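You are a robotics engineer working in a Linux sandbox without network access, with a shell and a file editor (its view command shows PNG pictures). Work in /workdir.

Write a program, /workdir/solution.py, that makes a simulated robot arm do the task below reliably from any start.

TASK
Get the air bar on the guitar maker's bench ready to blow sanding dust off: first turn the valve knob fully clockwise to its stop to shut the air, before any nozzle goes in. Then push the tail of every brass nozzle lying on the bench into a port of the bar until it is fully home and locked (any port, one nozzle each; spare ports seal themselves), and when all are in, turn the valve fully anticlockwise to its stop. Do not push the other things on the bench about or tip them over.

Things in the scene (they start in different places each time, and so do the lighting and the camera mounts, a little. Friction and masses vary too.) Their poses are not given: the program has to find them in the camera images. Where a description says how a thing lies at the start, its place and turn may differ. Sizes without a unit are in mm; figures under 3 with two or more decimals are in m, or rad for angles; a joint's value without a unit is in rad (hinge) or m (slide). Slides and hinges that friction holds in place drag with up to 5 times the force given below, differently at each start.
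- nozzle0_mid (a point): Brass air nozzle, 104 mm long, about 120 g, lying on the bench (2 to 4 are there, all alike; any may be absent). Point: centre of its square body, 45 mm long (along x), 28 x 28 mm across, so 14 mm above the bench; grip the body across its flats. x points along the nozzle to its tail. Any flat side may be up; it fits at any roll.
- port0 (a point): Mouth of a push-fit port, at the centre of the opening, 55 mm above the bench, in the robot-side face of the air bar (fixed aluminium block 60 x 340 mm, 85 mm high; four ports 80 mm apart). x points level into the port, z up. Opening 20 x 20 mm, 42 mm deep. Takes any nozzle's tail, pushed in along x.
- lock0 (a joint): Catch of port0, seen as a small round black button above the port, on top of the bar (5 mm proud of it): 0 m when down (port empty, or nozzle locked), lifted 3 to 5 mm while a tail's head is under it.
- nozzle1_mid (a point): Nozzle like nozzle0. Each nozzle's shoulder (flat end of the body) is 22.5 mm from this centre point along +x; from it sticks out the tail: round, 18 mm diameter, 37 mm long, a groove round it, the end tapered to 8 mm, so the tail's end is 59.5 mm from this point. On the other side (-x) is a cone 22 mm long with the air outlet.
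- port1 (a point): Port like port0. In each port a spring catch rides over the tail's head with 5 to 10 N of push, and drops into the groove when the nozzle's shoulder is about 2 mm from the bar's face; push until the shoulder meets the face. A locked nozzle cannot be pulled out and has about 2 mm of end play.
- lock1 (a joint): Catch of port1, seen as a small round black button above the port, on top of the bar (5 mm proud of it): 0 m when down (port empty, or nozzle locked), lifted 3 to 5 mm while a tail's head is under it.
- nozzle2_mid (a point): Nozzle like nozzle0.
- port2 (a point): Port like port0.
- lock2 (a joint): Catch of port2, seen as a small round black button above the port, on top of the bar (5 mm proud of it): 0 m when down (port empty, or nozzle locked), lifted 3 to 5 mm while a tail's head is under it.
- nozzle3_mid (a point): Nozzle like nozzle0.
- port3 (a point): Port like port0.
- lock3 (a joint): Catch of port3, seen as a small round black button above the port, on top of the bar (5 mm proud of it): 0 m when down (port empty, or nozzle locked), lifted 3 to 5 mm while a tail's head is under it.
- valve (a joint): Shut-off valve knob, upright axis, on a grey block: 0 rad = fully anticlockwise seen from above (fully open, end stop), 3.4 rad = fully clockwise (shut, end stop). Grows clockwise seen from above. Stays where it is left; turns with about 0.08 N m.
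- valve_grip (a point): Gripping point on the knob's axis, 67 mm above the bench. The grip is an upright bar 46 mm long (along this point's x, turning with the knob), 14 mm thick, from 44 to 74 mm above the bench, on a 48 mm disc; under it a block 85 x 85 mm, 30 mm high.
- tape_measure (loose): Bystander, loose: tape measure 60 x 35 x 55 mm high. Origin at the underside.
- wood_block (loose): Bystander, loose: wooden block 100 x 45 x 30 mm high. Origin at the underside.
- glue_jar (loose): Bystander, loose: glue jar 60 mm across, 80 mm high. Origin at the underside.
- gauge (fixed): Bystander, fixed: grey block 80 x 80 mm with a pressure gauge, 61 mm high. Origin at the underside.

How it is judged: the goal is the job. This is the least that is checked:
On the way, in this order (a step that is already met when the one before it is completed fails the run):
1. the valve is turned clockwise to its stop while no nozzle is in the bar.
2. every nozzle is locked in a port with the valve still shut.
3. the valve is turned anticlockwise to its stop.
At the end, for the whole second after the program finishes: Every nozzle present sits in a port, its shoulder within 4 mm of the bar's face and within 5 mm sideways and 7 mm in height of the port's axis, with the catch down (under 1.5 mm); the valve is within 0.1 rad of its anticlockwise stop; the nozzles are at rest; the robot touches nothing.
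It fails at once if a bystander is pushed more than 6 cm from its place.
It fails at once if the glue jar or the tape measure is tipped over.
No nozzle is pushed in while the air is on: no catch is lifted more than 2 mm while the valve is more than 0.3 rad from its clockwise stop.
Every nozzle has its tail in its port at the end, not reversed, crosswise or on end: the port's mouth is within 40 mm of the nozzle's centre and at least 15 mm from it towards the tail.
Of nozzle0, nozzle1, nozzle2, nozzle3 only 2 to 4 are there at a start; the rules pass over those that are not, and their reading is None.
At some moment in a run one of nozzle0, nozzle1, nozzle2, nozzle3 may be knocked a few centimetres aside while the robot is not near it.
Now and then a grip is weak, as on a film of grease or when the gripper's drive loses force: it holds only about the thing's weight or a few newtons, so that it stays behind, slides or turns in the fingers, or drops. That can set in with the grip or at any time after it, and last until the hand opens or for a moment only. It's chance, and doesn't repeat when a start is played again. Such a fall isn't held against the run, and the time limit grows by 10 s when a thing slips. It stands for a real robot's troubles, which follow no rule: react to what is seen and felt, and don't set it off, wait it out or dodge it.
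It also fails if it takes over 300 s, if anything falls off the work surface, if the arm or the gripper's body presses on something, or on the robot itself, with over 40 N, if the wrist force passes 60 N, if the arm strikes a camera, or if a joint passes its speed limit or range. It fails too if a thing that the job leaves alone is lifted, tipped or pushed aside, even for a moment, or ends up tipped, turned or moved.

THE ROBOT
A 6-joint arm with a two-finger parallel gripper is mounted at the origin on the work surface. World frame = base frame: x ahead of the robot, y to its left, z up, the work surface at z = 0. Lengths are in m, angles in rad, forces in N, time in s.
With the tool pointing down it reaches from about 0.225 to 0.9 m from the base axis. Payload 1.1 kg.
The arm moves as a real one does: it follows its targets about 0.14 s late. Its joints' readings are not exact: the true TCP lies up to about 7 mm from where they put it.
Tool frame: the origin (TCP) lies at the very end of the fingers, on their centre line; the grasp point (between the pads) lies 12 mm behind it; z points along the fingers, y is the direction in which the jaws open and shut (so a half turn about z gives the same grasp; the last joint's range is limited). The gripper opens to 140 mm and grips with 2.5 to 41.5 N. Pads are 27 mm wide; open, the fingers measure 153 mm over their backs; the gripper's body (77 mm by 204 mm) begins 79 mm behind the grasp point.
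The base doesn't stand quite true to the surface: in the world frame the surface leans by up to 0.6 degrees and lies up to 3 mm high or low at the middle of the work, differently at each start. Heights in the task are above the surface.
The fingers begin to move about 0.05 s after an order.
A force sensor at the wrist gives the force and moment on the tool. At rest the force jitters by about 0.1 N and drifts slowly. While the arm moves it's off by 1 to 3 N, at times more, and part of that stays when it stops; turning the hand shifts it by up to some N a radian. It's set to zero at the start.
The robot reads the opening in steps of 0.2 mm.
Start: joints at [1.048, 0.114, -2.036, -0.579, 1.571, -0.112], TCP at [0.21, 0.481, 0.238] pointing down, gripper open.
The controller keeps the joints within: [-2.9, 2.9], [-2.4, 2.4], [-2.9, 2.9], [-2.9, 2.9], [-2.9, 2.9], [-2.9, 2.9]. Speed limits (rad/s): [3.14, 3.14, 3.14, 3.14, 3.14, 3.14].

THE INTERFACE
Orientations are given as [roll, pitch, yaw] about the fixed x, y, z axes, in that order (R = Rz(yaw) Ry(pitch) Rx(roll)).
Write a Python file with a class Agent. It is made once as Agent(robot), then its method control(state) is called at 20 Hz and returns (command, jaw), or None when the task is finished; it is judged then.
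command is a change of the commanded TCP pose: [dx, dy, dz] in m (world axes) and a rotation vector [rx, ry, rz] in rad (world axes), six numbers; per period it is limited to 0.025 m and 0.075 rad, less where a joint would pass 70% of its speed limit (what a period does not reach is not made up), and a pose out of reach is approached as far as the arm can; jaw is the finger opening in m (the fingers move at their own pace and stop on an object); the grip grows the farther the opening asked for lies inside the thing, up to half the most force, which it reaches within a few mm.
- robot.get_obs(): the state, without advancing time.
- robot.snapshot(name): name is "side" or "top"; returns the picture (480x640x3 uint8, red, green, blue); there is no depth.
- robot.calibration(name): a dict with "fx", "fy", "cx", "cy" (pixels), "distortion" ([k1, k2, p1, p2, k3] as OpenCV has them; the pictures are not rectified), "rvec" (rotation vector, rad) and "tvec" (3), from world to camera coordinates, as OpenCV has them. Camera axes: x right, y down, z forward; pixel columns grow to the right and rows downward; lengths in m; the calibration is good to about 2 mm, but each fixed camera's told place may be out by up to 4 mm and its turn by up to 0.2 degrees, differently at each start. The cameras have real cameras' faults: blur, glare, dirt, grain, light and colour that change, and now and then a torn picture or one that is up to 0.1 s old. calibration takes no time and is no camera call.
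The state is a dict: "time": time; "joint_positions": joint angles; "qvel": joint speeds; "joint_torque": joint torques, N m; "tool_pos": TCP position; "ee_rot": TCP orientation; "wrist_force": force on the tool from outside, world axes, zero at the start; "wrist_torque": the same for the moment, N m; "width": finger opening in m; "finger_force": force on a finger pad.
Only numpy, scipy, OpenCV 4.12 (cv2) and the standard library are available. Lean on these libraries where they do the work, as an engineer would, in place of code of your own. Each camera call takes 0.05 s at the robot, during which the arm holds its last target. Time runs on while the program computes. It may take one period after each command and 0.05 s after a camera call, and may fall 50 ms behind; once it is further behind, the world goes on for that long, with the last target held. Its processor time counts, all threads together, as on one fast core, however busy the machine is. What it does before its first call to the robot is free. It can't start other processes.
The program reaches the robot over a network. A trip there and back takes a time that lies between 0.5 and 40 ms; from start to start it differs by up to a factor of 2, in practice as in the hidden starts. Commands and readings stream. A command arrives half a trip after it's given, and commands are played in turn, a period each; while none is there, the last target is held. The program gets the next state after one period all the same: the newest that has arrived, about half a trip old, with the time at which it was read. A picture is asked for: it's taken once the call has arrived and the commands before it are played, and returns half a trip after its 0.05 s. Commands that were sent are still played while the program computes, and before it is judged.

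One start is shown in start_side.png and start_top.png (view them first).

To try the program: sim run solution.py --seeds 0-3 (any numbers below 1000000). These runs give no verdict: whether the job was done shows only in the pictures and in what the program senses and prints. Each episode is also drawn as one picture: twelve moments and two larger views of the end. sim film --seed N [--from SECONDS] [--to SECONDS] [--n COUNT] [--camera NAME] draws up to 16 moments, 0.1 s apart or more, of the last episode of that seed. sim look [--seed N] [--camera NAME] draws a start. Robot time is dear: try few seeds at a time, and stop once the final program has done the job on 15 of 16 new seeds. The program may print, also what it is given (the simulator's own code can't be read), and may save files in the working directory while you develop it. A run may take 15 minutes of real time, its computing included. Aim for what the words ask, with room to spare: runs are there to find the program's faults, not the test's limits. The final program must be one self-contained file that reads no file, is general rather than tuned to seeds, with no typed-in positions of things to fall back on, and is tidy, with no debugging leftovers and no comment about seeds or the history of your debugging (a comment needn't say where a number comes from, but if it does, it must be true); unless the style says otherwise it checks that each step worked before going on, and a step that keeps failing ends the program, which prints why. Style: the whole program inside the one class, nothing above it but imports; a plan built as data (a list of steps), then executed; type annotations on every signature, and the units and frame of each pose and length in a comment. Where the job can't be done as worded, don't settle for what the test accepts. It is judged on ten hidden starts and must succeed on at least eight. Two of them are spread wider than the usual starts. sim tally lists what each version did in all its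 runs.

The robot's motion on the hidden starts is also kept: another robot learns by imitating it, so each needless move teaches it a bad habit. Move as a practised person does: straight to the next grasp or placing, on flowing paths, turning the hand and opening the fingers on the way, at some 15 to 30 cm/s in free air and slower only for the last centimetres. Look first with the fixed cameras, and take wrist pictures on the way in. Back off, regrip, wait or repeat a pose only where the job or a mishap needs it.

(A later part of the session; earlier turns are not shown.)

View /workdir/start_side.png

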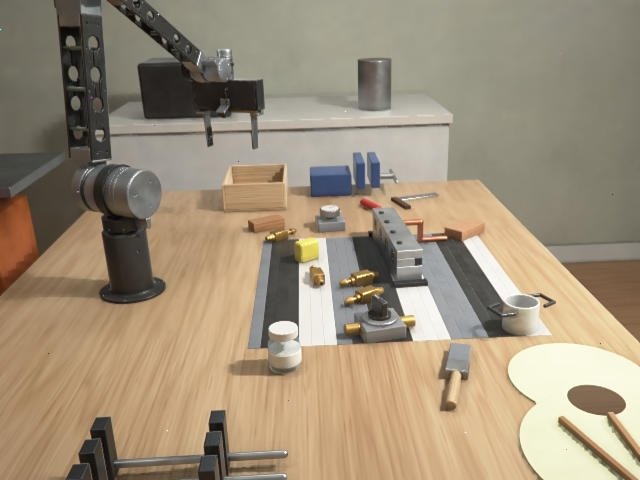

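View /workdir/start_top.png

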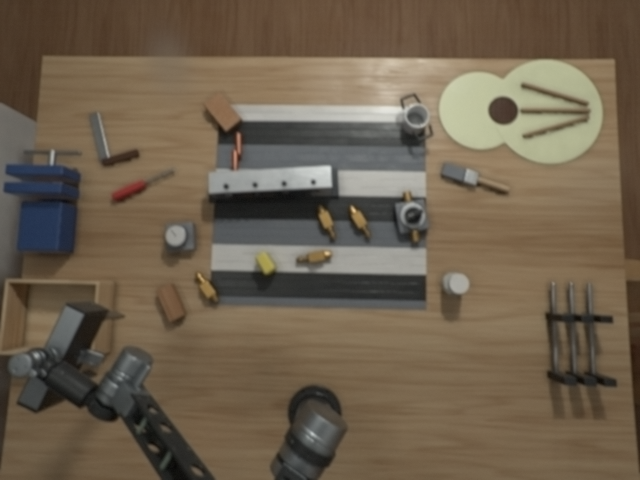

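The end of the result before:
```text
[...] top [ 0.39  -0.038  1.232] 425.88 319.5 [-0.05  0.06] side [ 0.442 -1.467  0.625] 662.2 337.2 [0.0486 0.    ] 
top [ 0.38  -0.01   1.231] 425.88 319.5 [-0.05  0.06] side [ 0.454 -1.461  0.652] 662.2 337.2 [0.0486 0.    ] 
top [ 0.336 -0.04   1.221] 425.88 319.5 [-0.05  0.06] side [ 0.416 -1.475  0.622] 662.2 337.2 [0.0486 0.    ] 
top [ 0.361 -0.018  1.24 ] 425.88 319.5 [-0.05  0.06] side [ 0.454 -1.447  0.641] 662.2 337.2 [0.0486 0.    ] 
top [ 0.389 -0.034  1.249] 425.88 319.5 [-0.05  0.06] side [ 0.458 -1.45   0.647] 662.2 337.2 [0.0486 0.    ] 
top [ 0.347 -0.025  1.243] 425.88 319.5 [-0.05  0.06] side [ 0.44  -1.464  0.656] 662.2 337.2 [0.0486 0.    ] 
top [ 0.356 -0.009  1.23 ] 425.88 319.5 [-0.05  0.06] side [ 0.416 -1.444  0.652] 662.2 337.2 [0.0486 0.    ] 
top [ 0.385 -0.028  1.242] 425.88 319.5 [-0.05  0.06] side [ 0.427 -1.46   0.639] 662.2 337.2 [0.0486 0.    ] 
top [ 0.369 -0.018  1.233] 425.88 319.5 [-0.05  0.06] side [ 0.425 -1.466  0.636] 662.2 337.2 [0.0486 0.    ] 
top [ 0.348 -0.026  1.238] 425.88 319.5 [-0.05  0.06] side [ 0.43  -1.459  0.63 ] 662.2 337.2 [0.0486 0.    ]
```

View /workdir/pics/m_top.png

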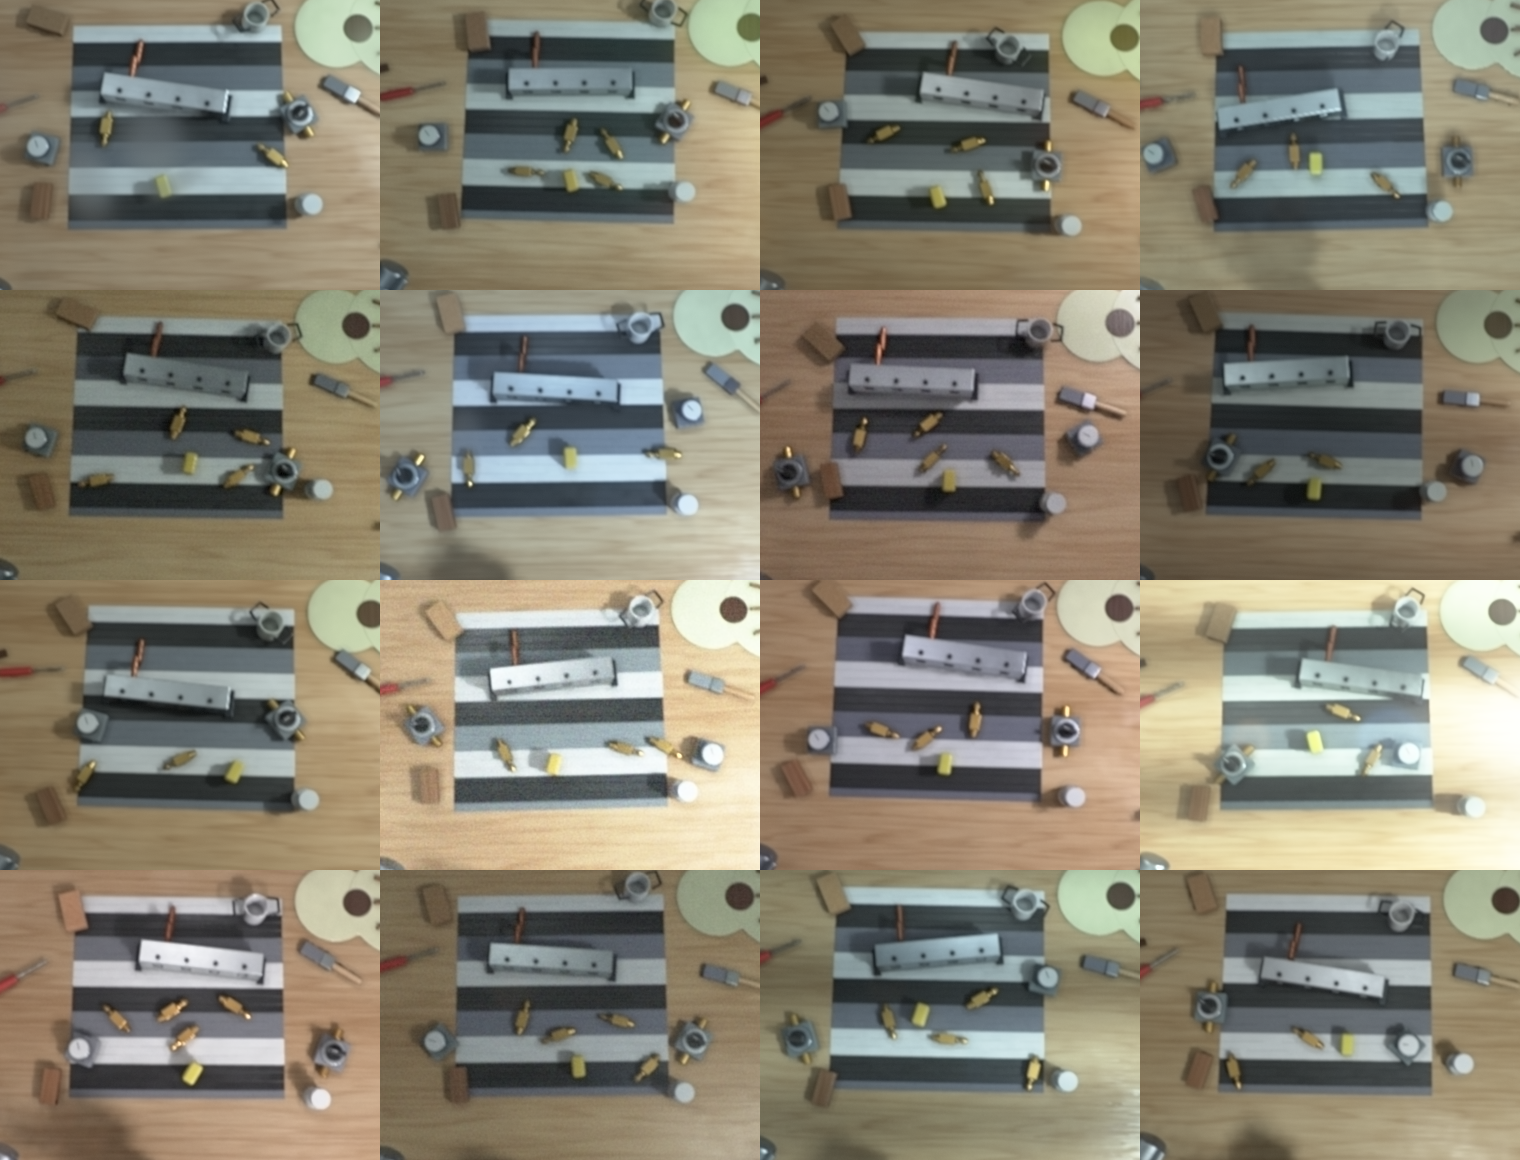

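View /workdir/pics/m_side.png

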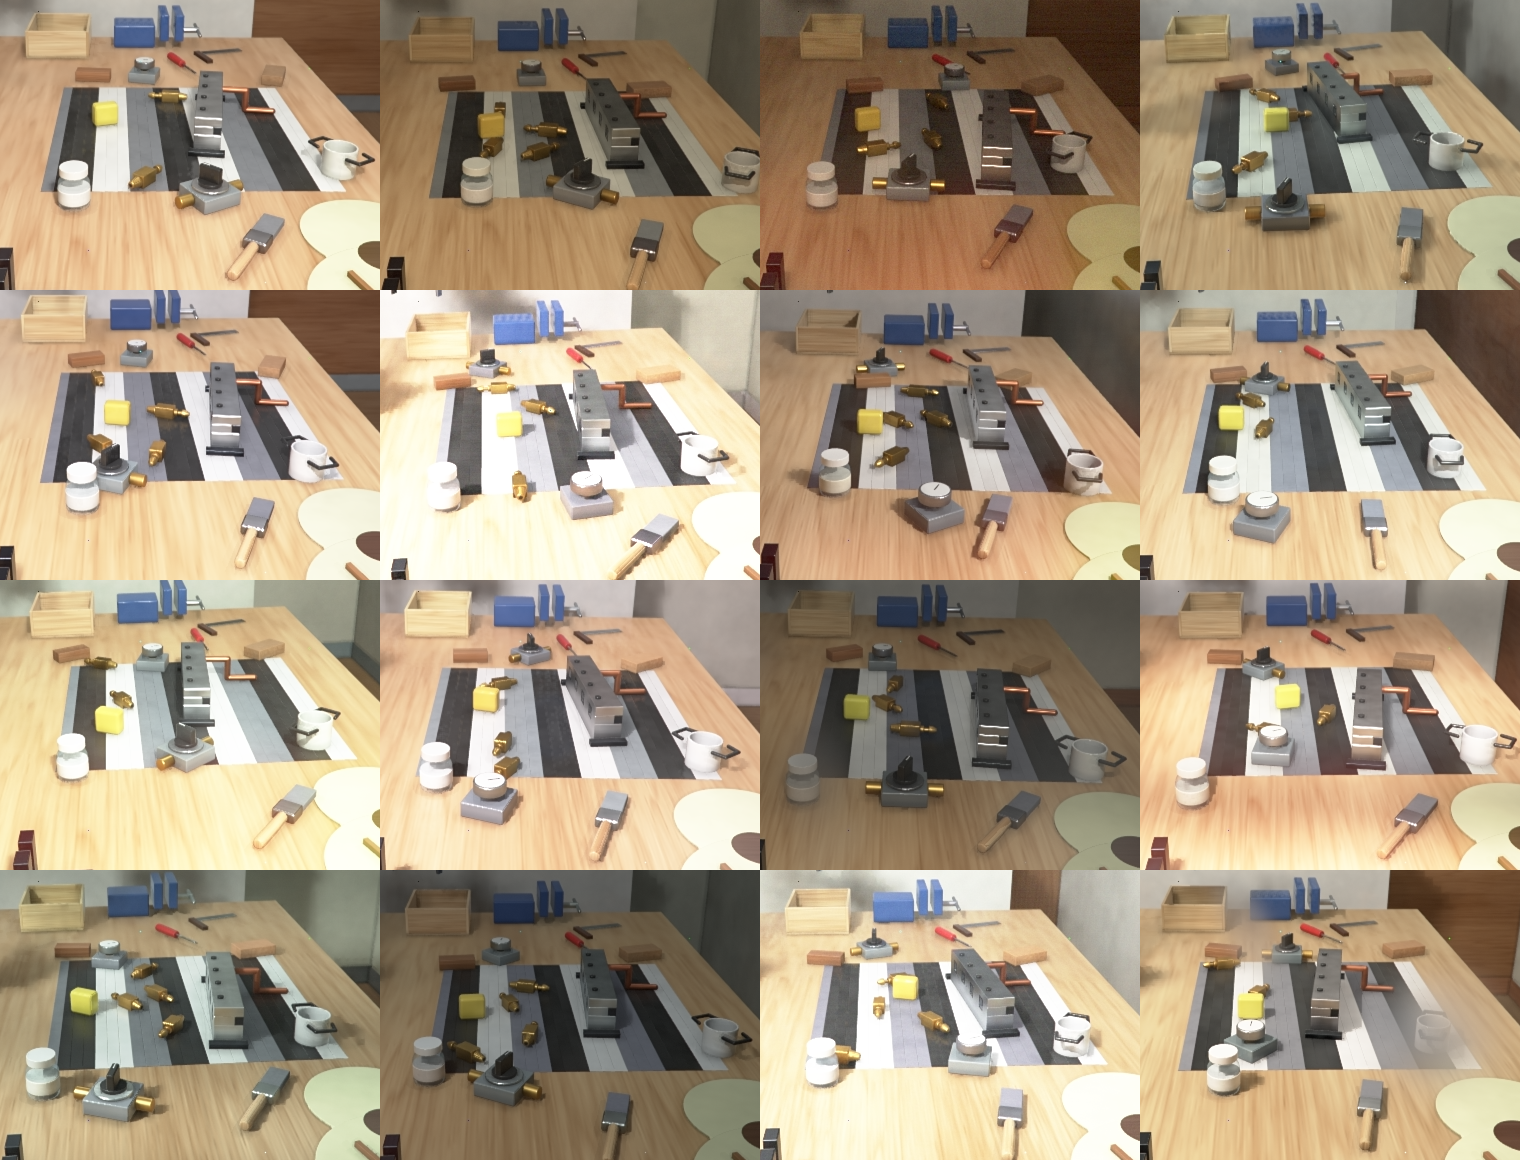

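```bash
cd /workdir; cat > dev/v2.py <<'E'
import pickle,cv2,numpy as np,glob,sys
D=[pickle.load(open(f,'rb')) for f in sorted(glob.glob('data/c*.pkl'))]
for n in (0,9,10):
    d=D[n]
    t=np.mean(d['top'],0)[130:330,150:490].astype(np.uint8)[:,:,::-1]
    s=np.mean(d['side'],0)[190:400,230:570].astype(np.uint8)[:,:,::-1]
    cv2.imwrite(f'pics/z{n}.png',cv2.resize(np.vstack([t,s]),None,fx=4,fy=4,interpolation=cv2.INTER_CUBIC))
E
python3 dev/v2.py
```

View /workdir/pics/z0.png

View /workdir/pics/z9.png

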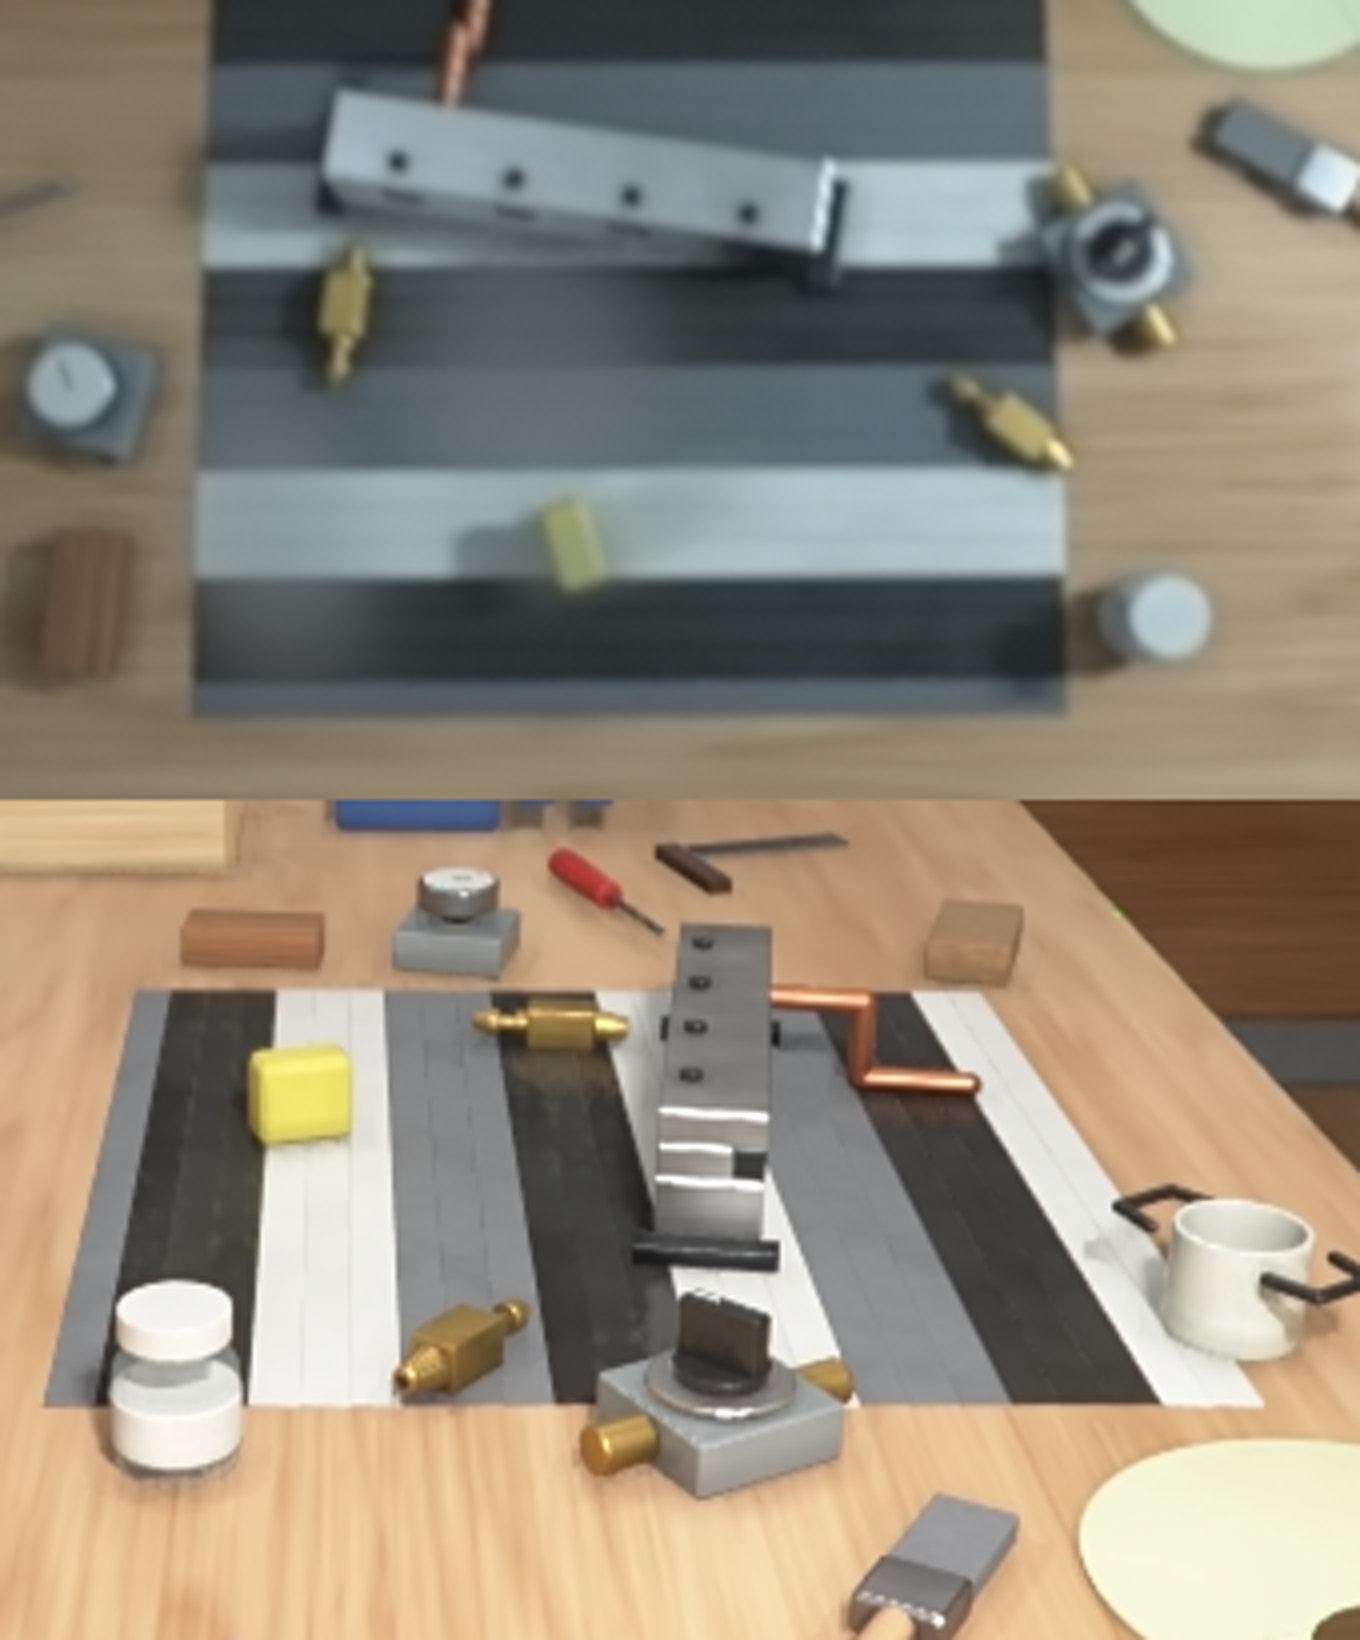

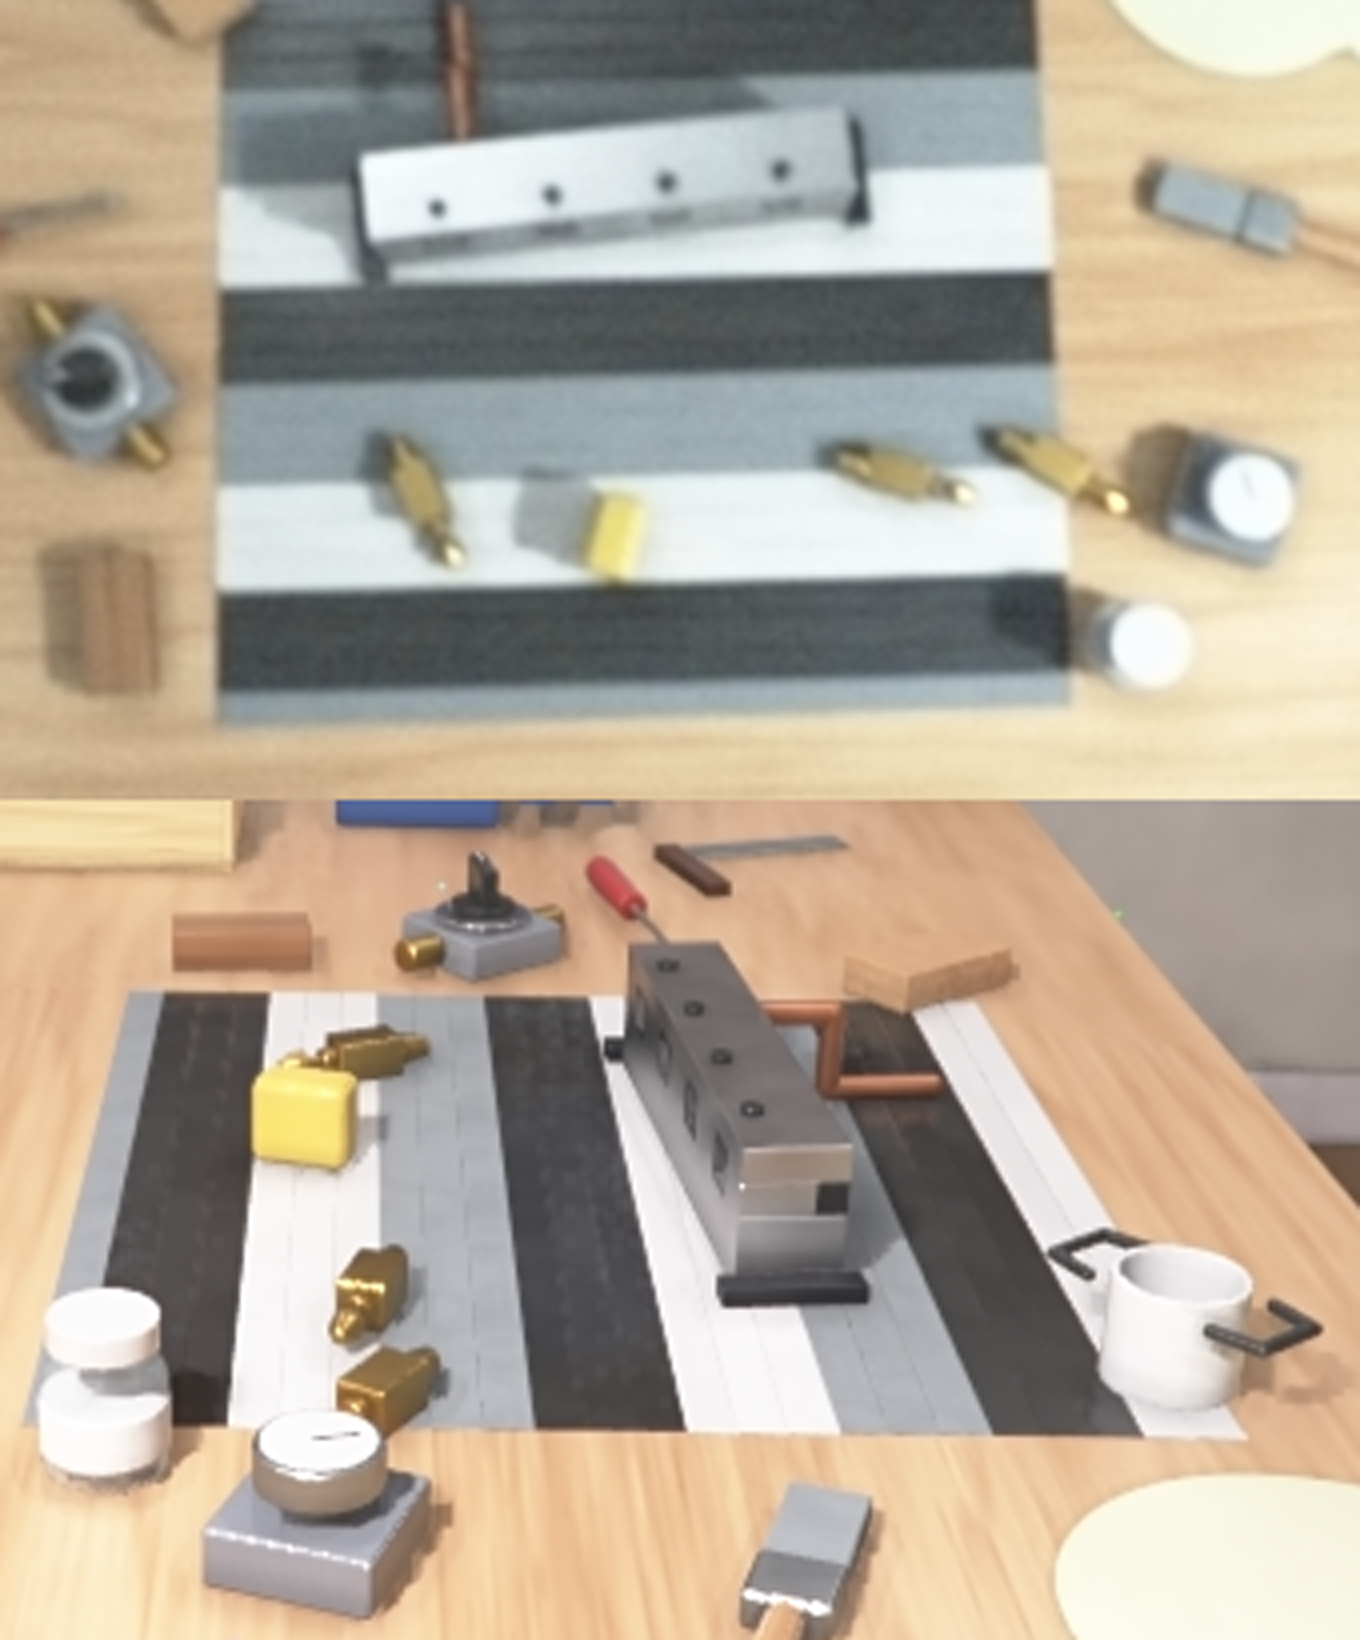

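```bash
cd /workdir; cat > dev/common.py <<'E'
import pickle,cv2,numpy as np,glob,sys
def load(): return [pickle.load(open(f,'rb')) for f in sorted(glob.glob('/workdir/data/c*.pkl'))]
def proj(k,P):
    K=np.array([[k['fx'],0,k['cx']],[0,k['fy'],k['cy']],[0,0,1]])
    return cv2.projectPoints(np.asarray(P,float).reshape(-1,3),k['rvec'],k['tvec'],K,k['distortion'])[0].reshape(np.shape(P)[:-1]+(2,))
def rect(k,im,z,xs,ys):
    X,Y=np.meshgrid(xs,ys,indexing='ij')
    uv=proj(k,np.stack([X,Y,np.full_like(X,z)],-1)).astype(np.float32)
    return cv2.remap(im,uv,None,cv2.INTER_CUBIC)
def grid(ims,n):
    ims=list(ims)
    while len(ims)%n: ims.append(np.zeros_like(ims[0]))
    return np.vstack([np.hstack(ims[i:i+n]) for i in range(0,len(ims),n)])
E
cat > dev/v3.py <<'E'
from common import *
D=load()
xs=np.arange(.62,.2,-.002);ys=np.arange(.5,-.5,-.002)
o=[];o2=[]
for d in D:
    im=np.mean(d['top'][:1],0).astype(np.float32)
    r=rect(d['cal']['top'],im,.02,xs,ys)
    c=r[:150,150:350].reshape(-1,3); 
    w=np.median(c/c.mean(1,keepdims=True),0); r=r/w
    r=cv2.GaussianBlur(r,(0,0),1)
    y=(np.minimum(r[...,0],r[...,1])-r[...,2])/(r.max(2)+15)
    y=np.maximum(y,0)
    th=y-cv2.medianBlur((y*255).clip(0,255).astype(np.uint8),45)/255
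    o.append((y*450).clip(0,255).astype(np.uint8));o2.append((th*450+40).clip(0,255).astype(np.uint8))
cv2.imwrite('pics/a.png',grid(o,3));cv2.imwrite('pics/b.png',grid(o2,3))
E
python3 dev/v3.py
```

View /workdir/pics/a.png

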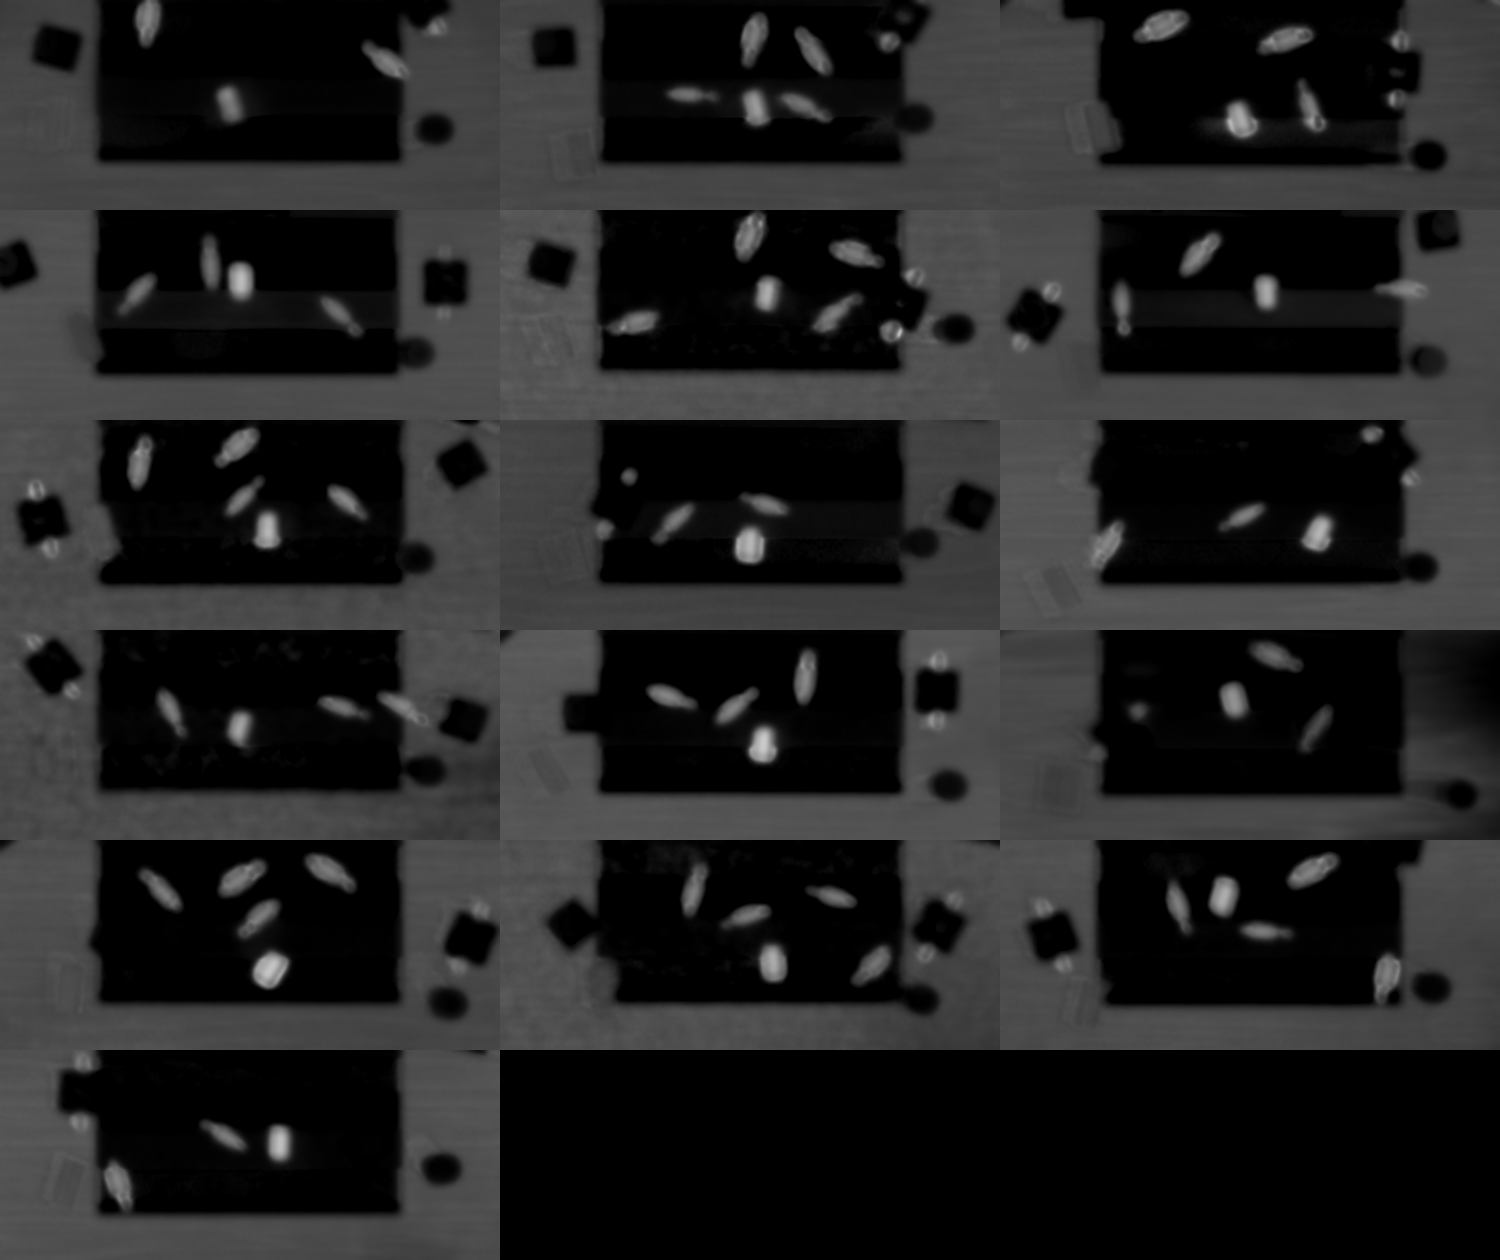

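```bash
cd /workdir; cat > dev/v4.py <<'E'
from common import *
D=load()
o=[]
for n in (1,5,9,11):
  d=D[n]
  row=[]
  for c,sl in(('top',np.s_[195:305,200:440]),('side',np.s_[225:335,240:480])):
    im=d[c][0].astype(np.float32)
    r=rect(d['cal'][c],im,0,np.arange(.62,.32,-.004),np.arange(.25,-.25,-.004))
    q=r.reshape(-1,3); w=np.median(q/q.mean(1,keepdims=True),0); r=im/w
    y=(r[...,0]+r[...,1])/2-r[...,2]
    a=cv2.cvtColor((y*2+30).clip(0,255).astype(np.uint8),cv2.COLOR_GRAY2BGR)
    row.append(np.vstack([a[sl],r.clip(0,255).astype(np.uint8)[sl][...,::-1]]))
  o.append(np.hstack(row))
cv2.imwrite('pics/a.png',cv2.resize(np.vstack(o[:2]),None,fx=3.3,fy=3.3,interpolation=cv2.INTER_CUBIC))
cv2.imwrite('pics/b.png',cv2.resize(np.vstack(o[2:]),None,fx=3.3,fy=3.3,interpolation=cv2.INTER_CUBIC))
E
python3 dev/v4.py
```

View /workdir/pics/a.png

View /workdir/pics/b.png

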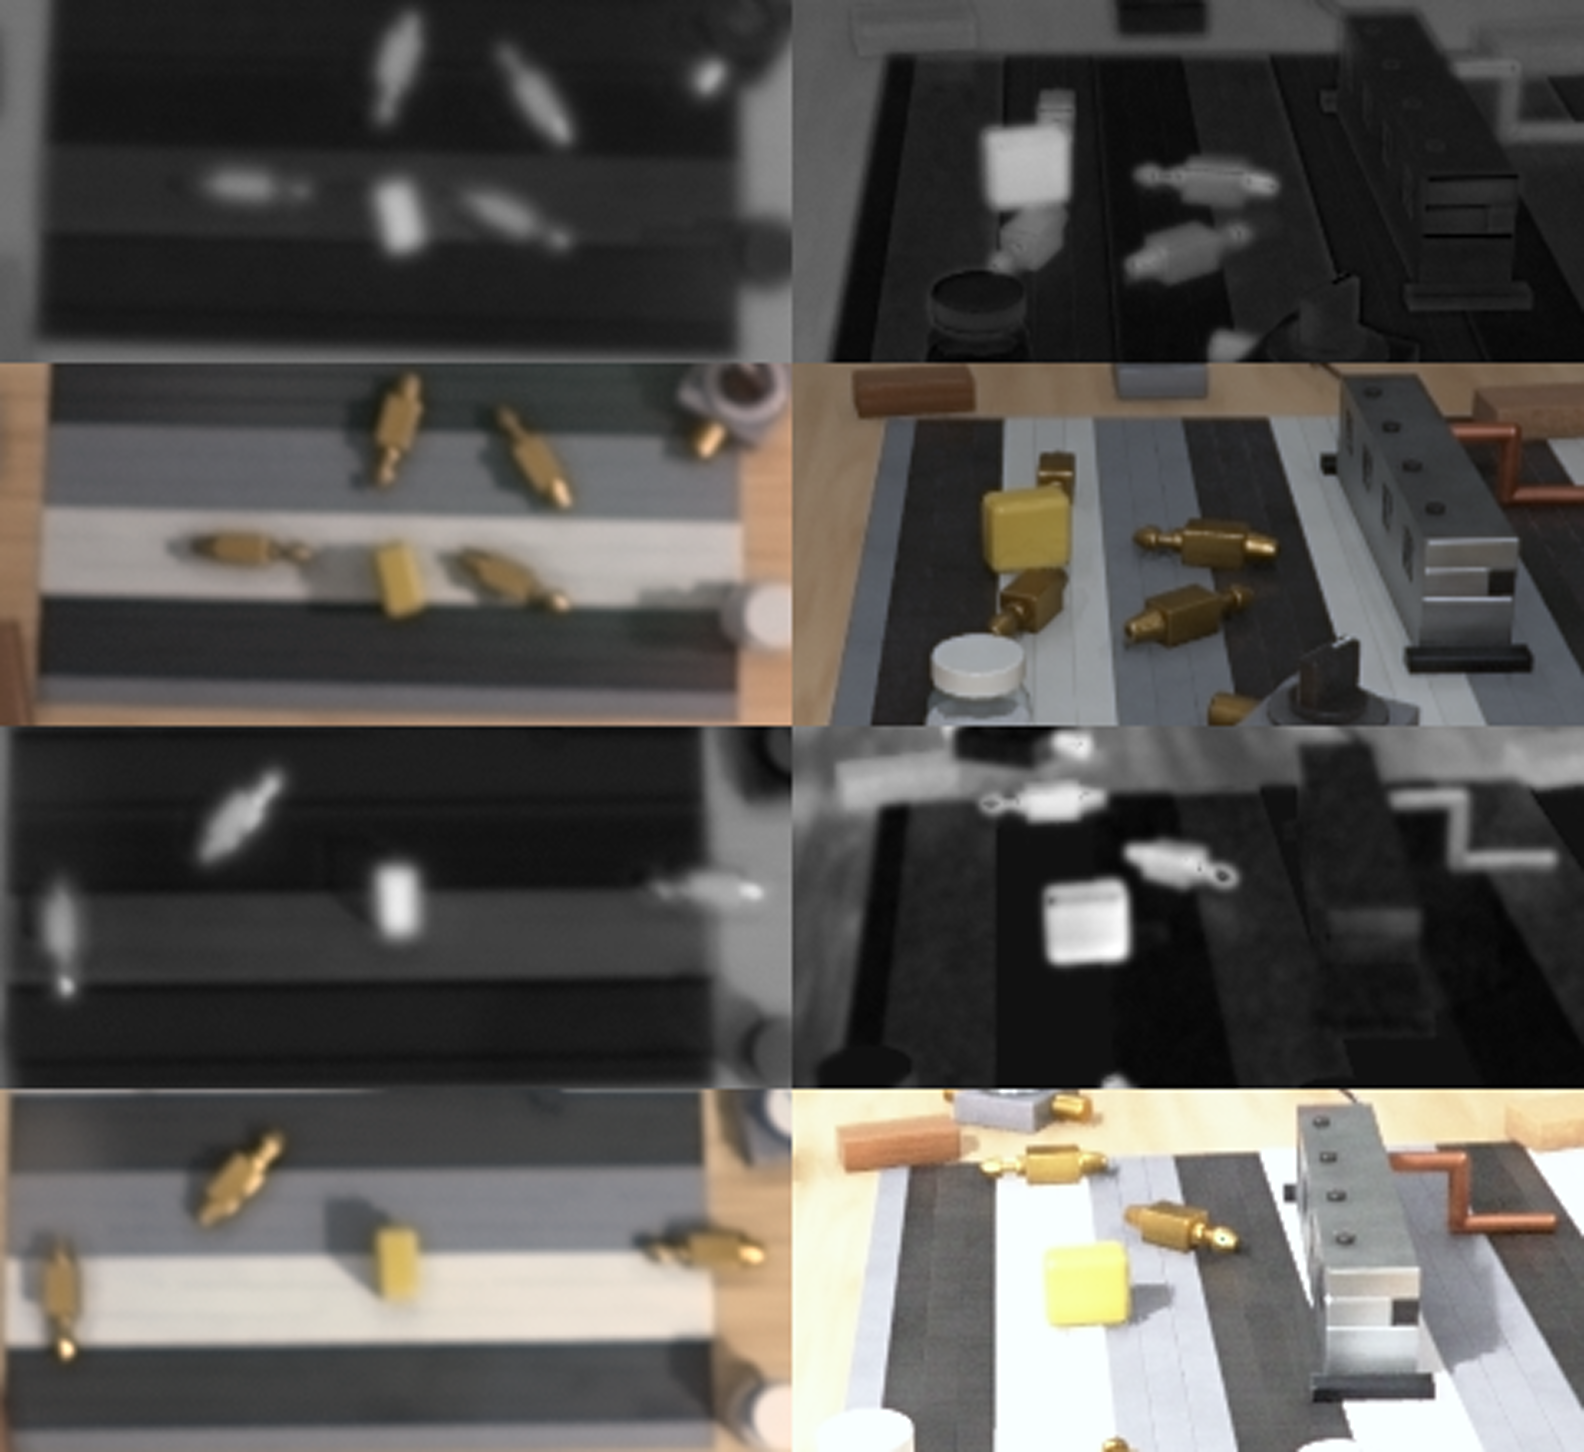

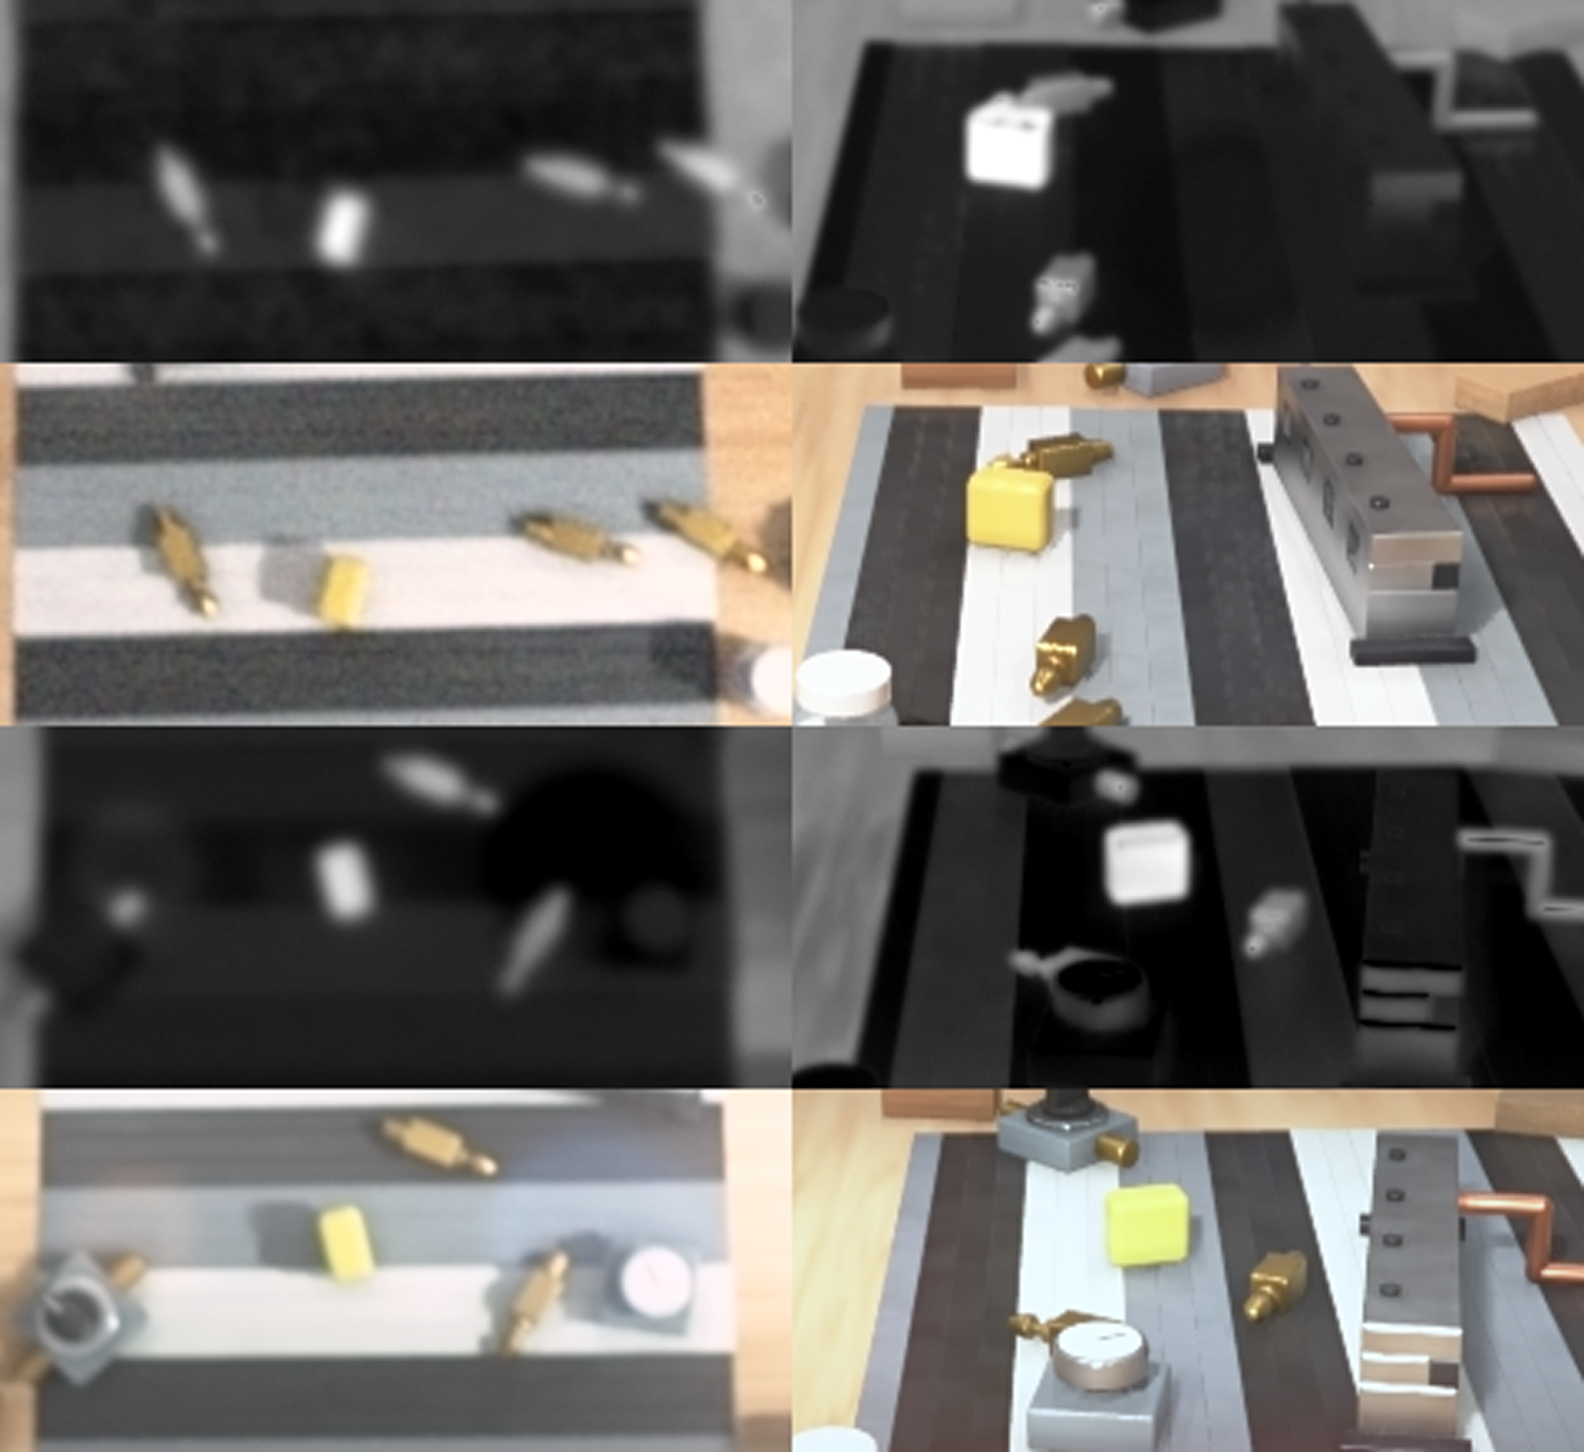

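```bash
cd /workdir; cat > dev/v5.py <<'E'
from common import *
D=load()
from scipy.optimize import least_squares
px=[(298,115),(675,121),(1047,163),(1458,160),(285,470),(406,475),(790,472),(1219,456),(288,720),(422,724),(1066,731),(1233,763),(333,1051),(693,1041),(798,1039),(1210,1006)]
o=[];V=[]
for i,d in enumerate(D):
    u=np.array([px[i][0]%380+130,px[i][1]%290+80.])
    p=least_squares(lambda p:proj(d['cal']['top'],np.r_[p,.05])-u,[.4,0]).x
    V.append(p)
    im=np.mean(d['top'],0).astype(np.float32)
    r=rect(d['cal']['top'],im,.05,p[0]+np.linspace(.08,-.08,240),p[1]+np.linspace(.08,-.08,240))
    c=proj(d['cal']['side'],np.r_[p,.04]);s=cv2.getRectSubPix(np.mean(d['side'],0).astype(np.float32),(80,80),tuple(c))
    s=cv2.resize(s,(240,240),interpolation=cv2.INTER_CUBIC)
    o.append(np.hstack([(a*255/np.percentile(a,99)).clip(0,255).astype(np.uint8)[...,::-1] for a in(r,s)]))
print(np.round(V,3));np.save('dev/V.npy',V)
cv2.imwrite('pics/a.png',grid(o,3))
E
python3 dev/v5.py
```

View /workdir/pics/a.png

```text
[[ 0.609 -0.339]
 [ 0.581 -0.303]
 [ 0.482 -0.291]
 [ 0.475 -0.384]
 [ 0.434 -0.303]
 [ 0.41   0.423]
 [ 0.421  0.408]
 [ 0.456  0.265]
 [ 0.542 -0.283]
 [ 0.546  0.389]
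 [ 0.495 -0.368]
 [ 0.418  0.259]
 [ 0.426 -0.435]
 [ 0.444 -0.37 ]
 [ 0.425  0.389]
 [ 0.533  0.331]]
```

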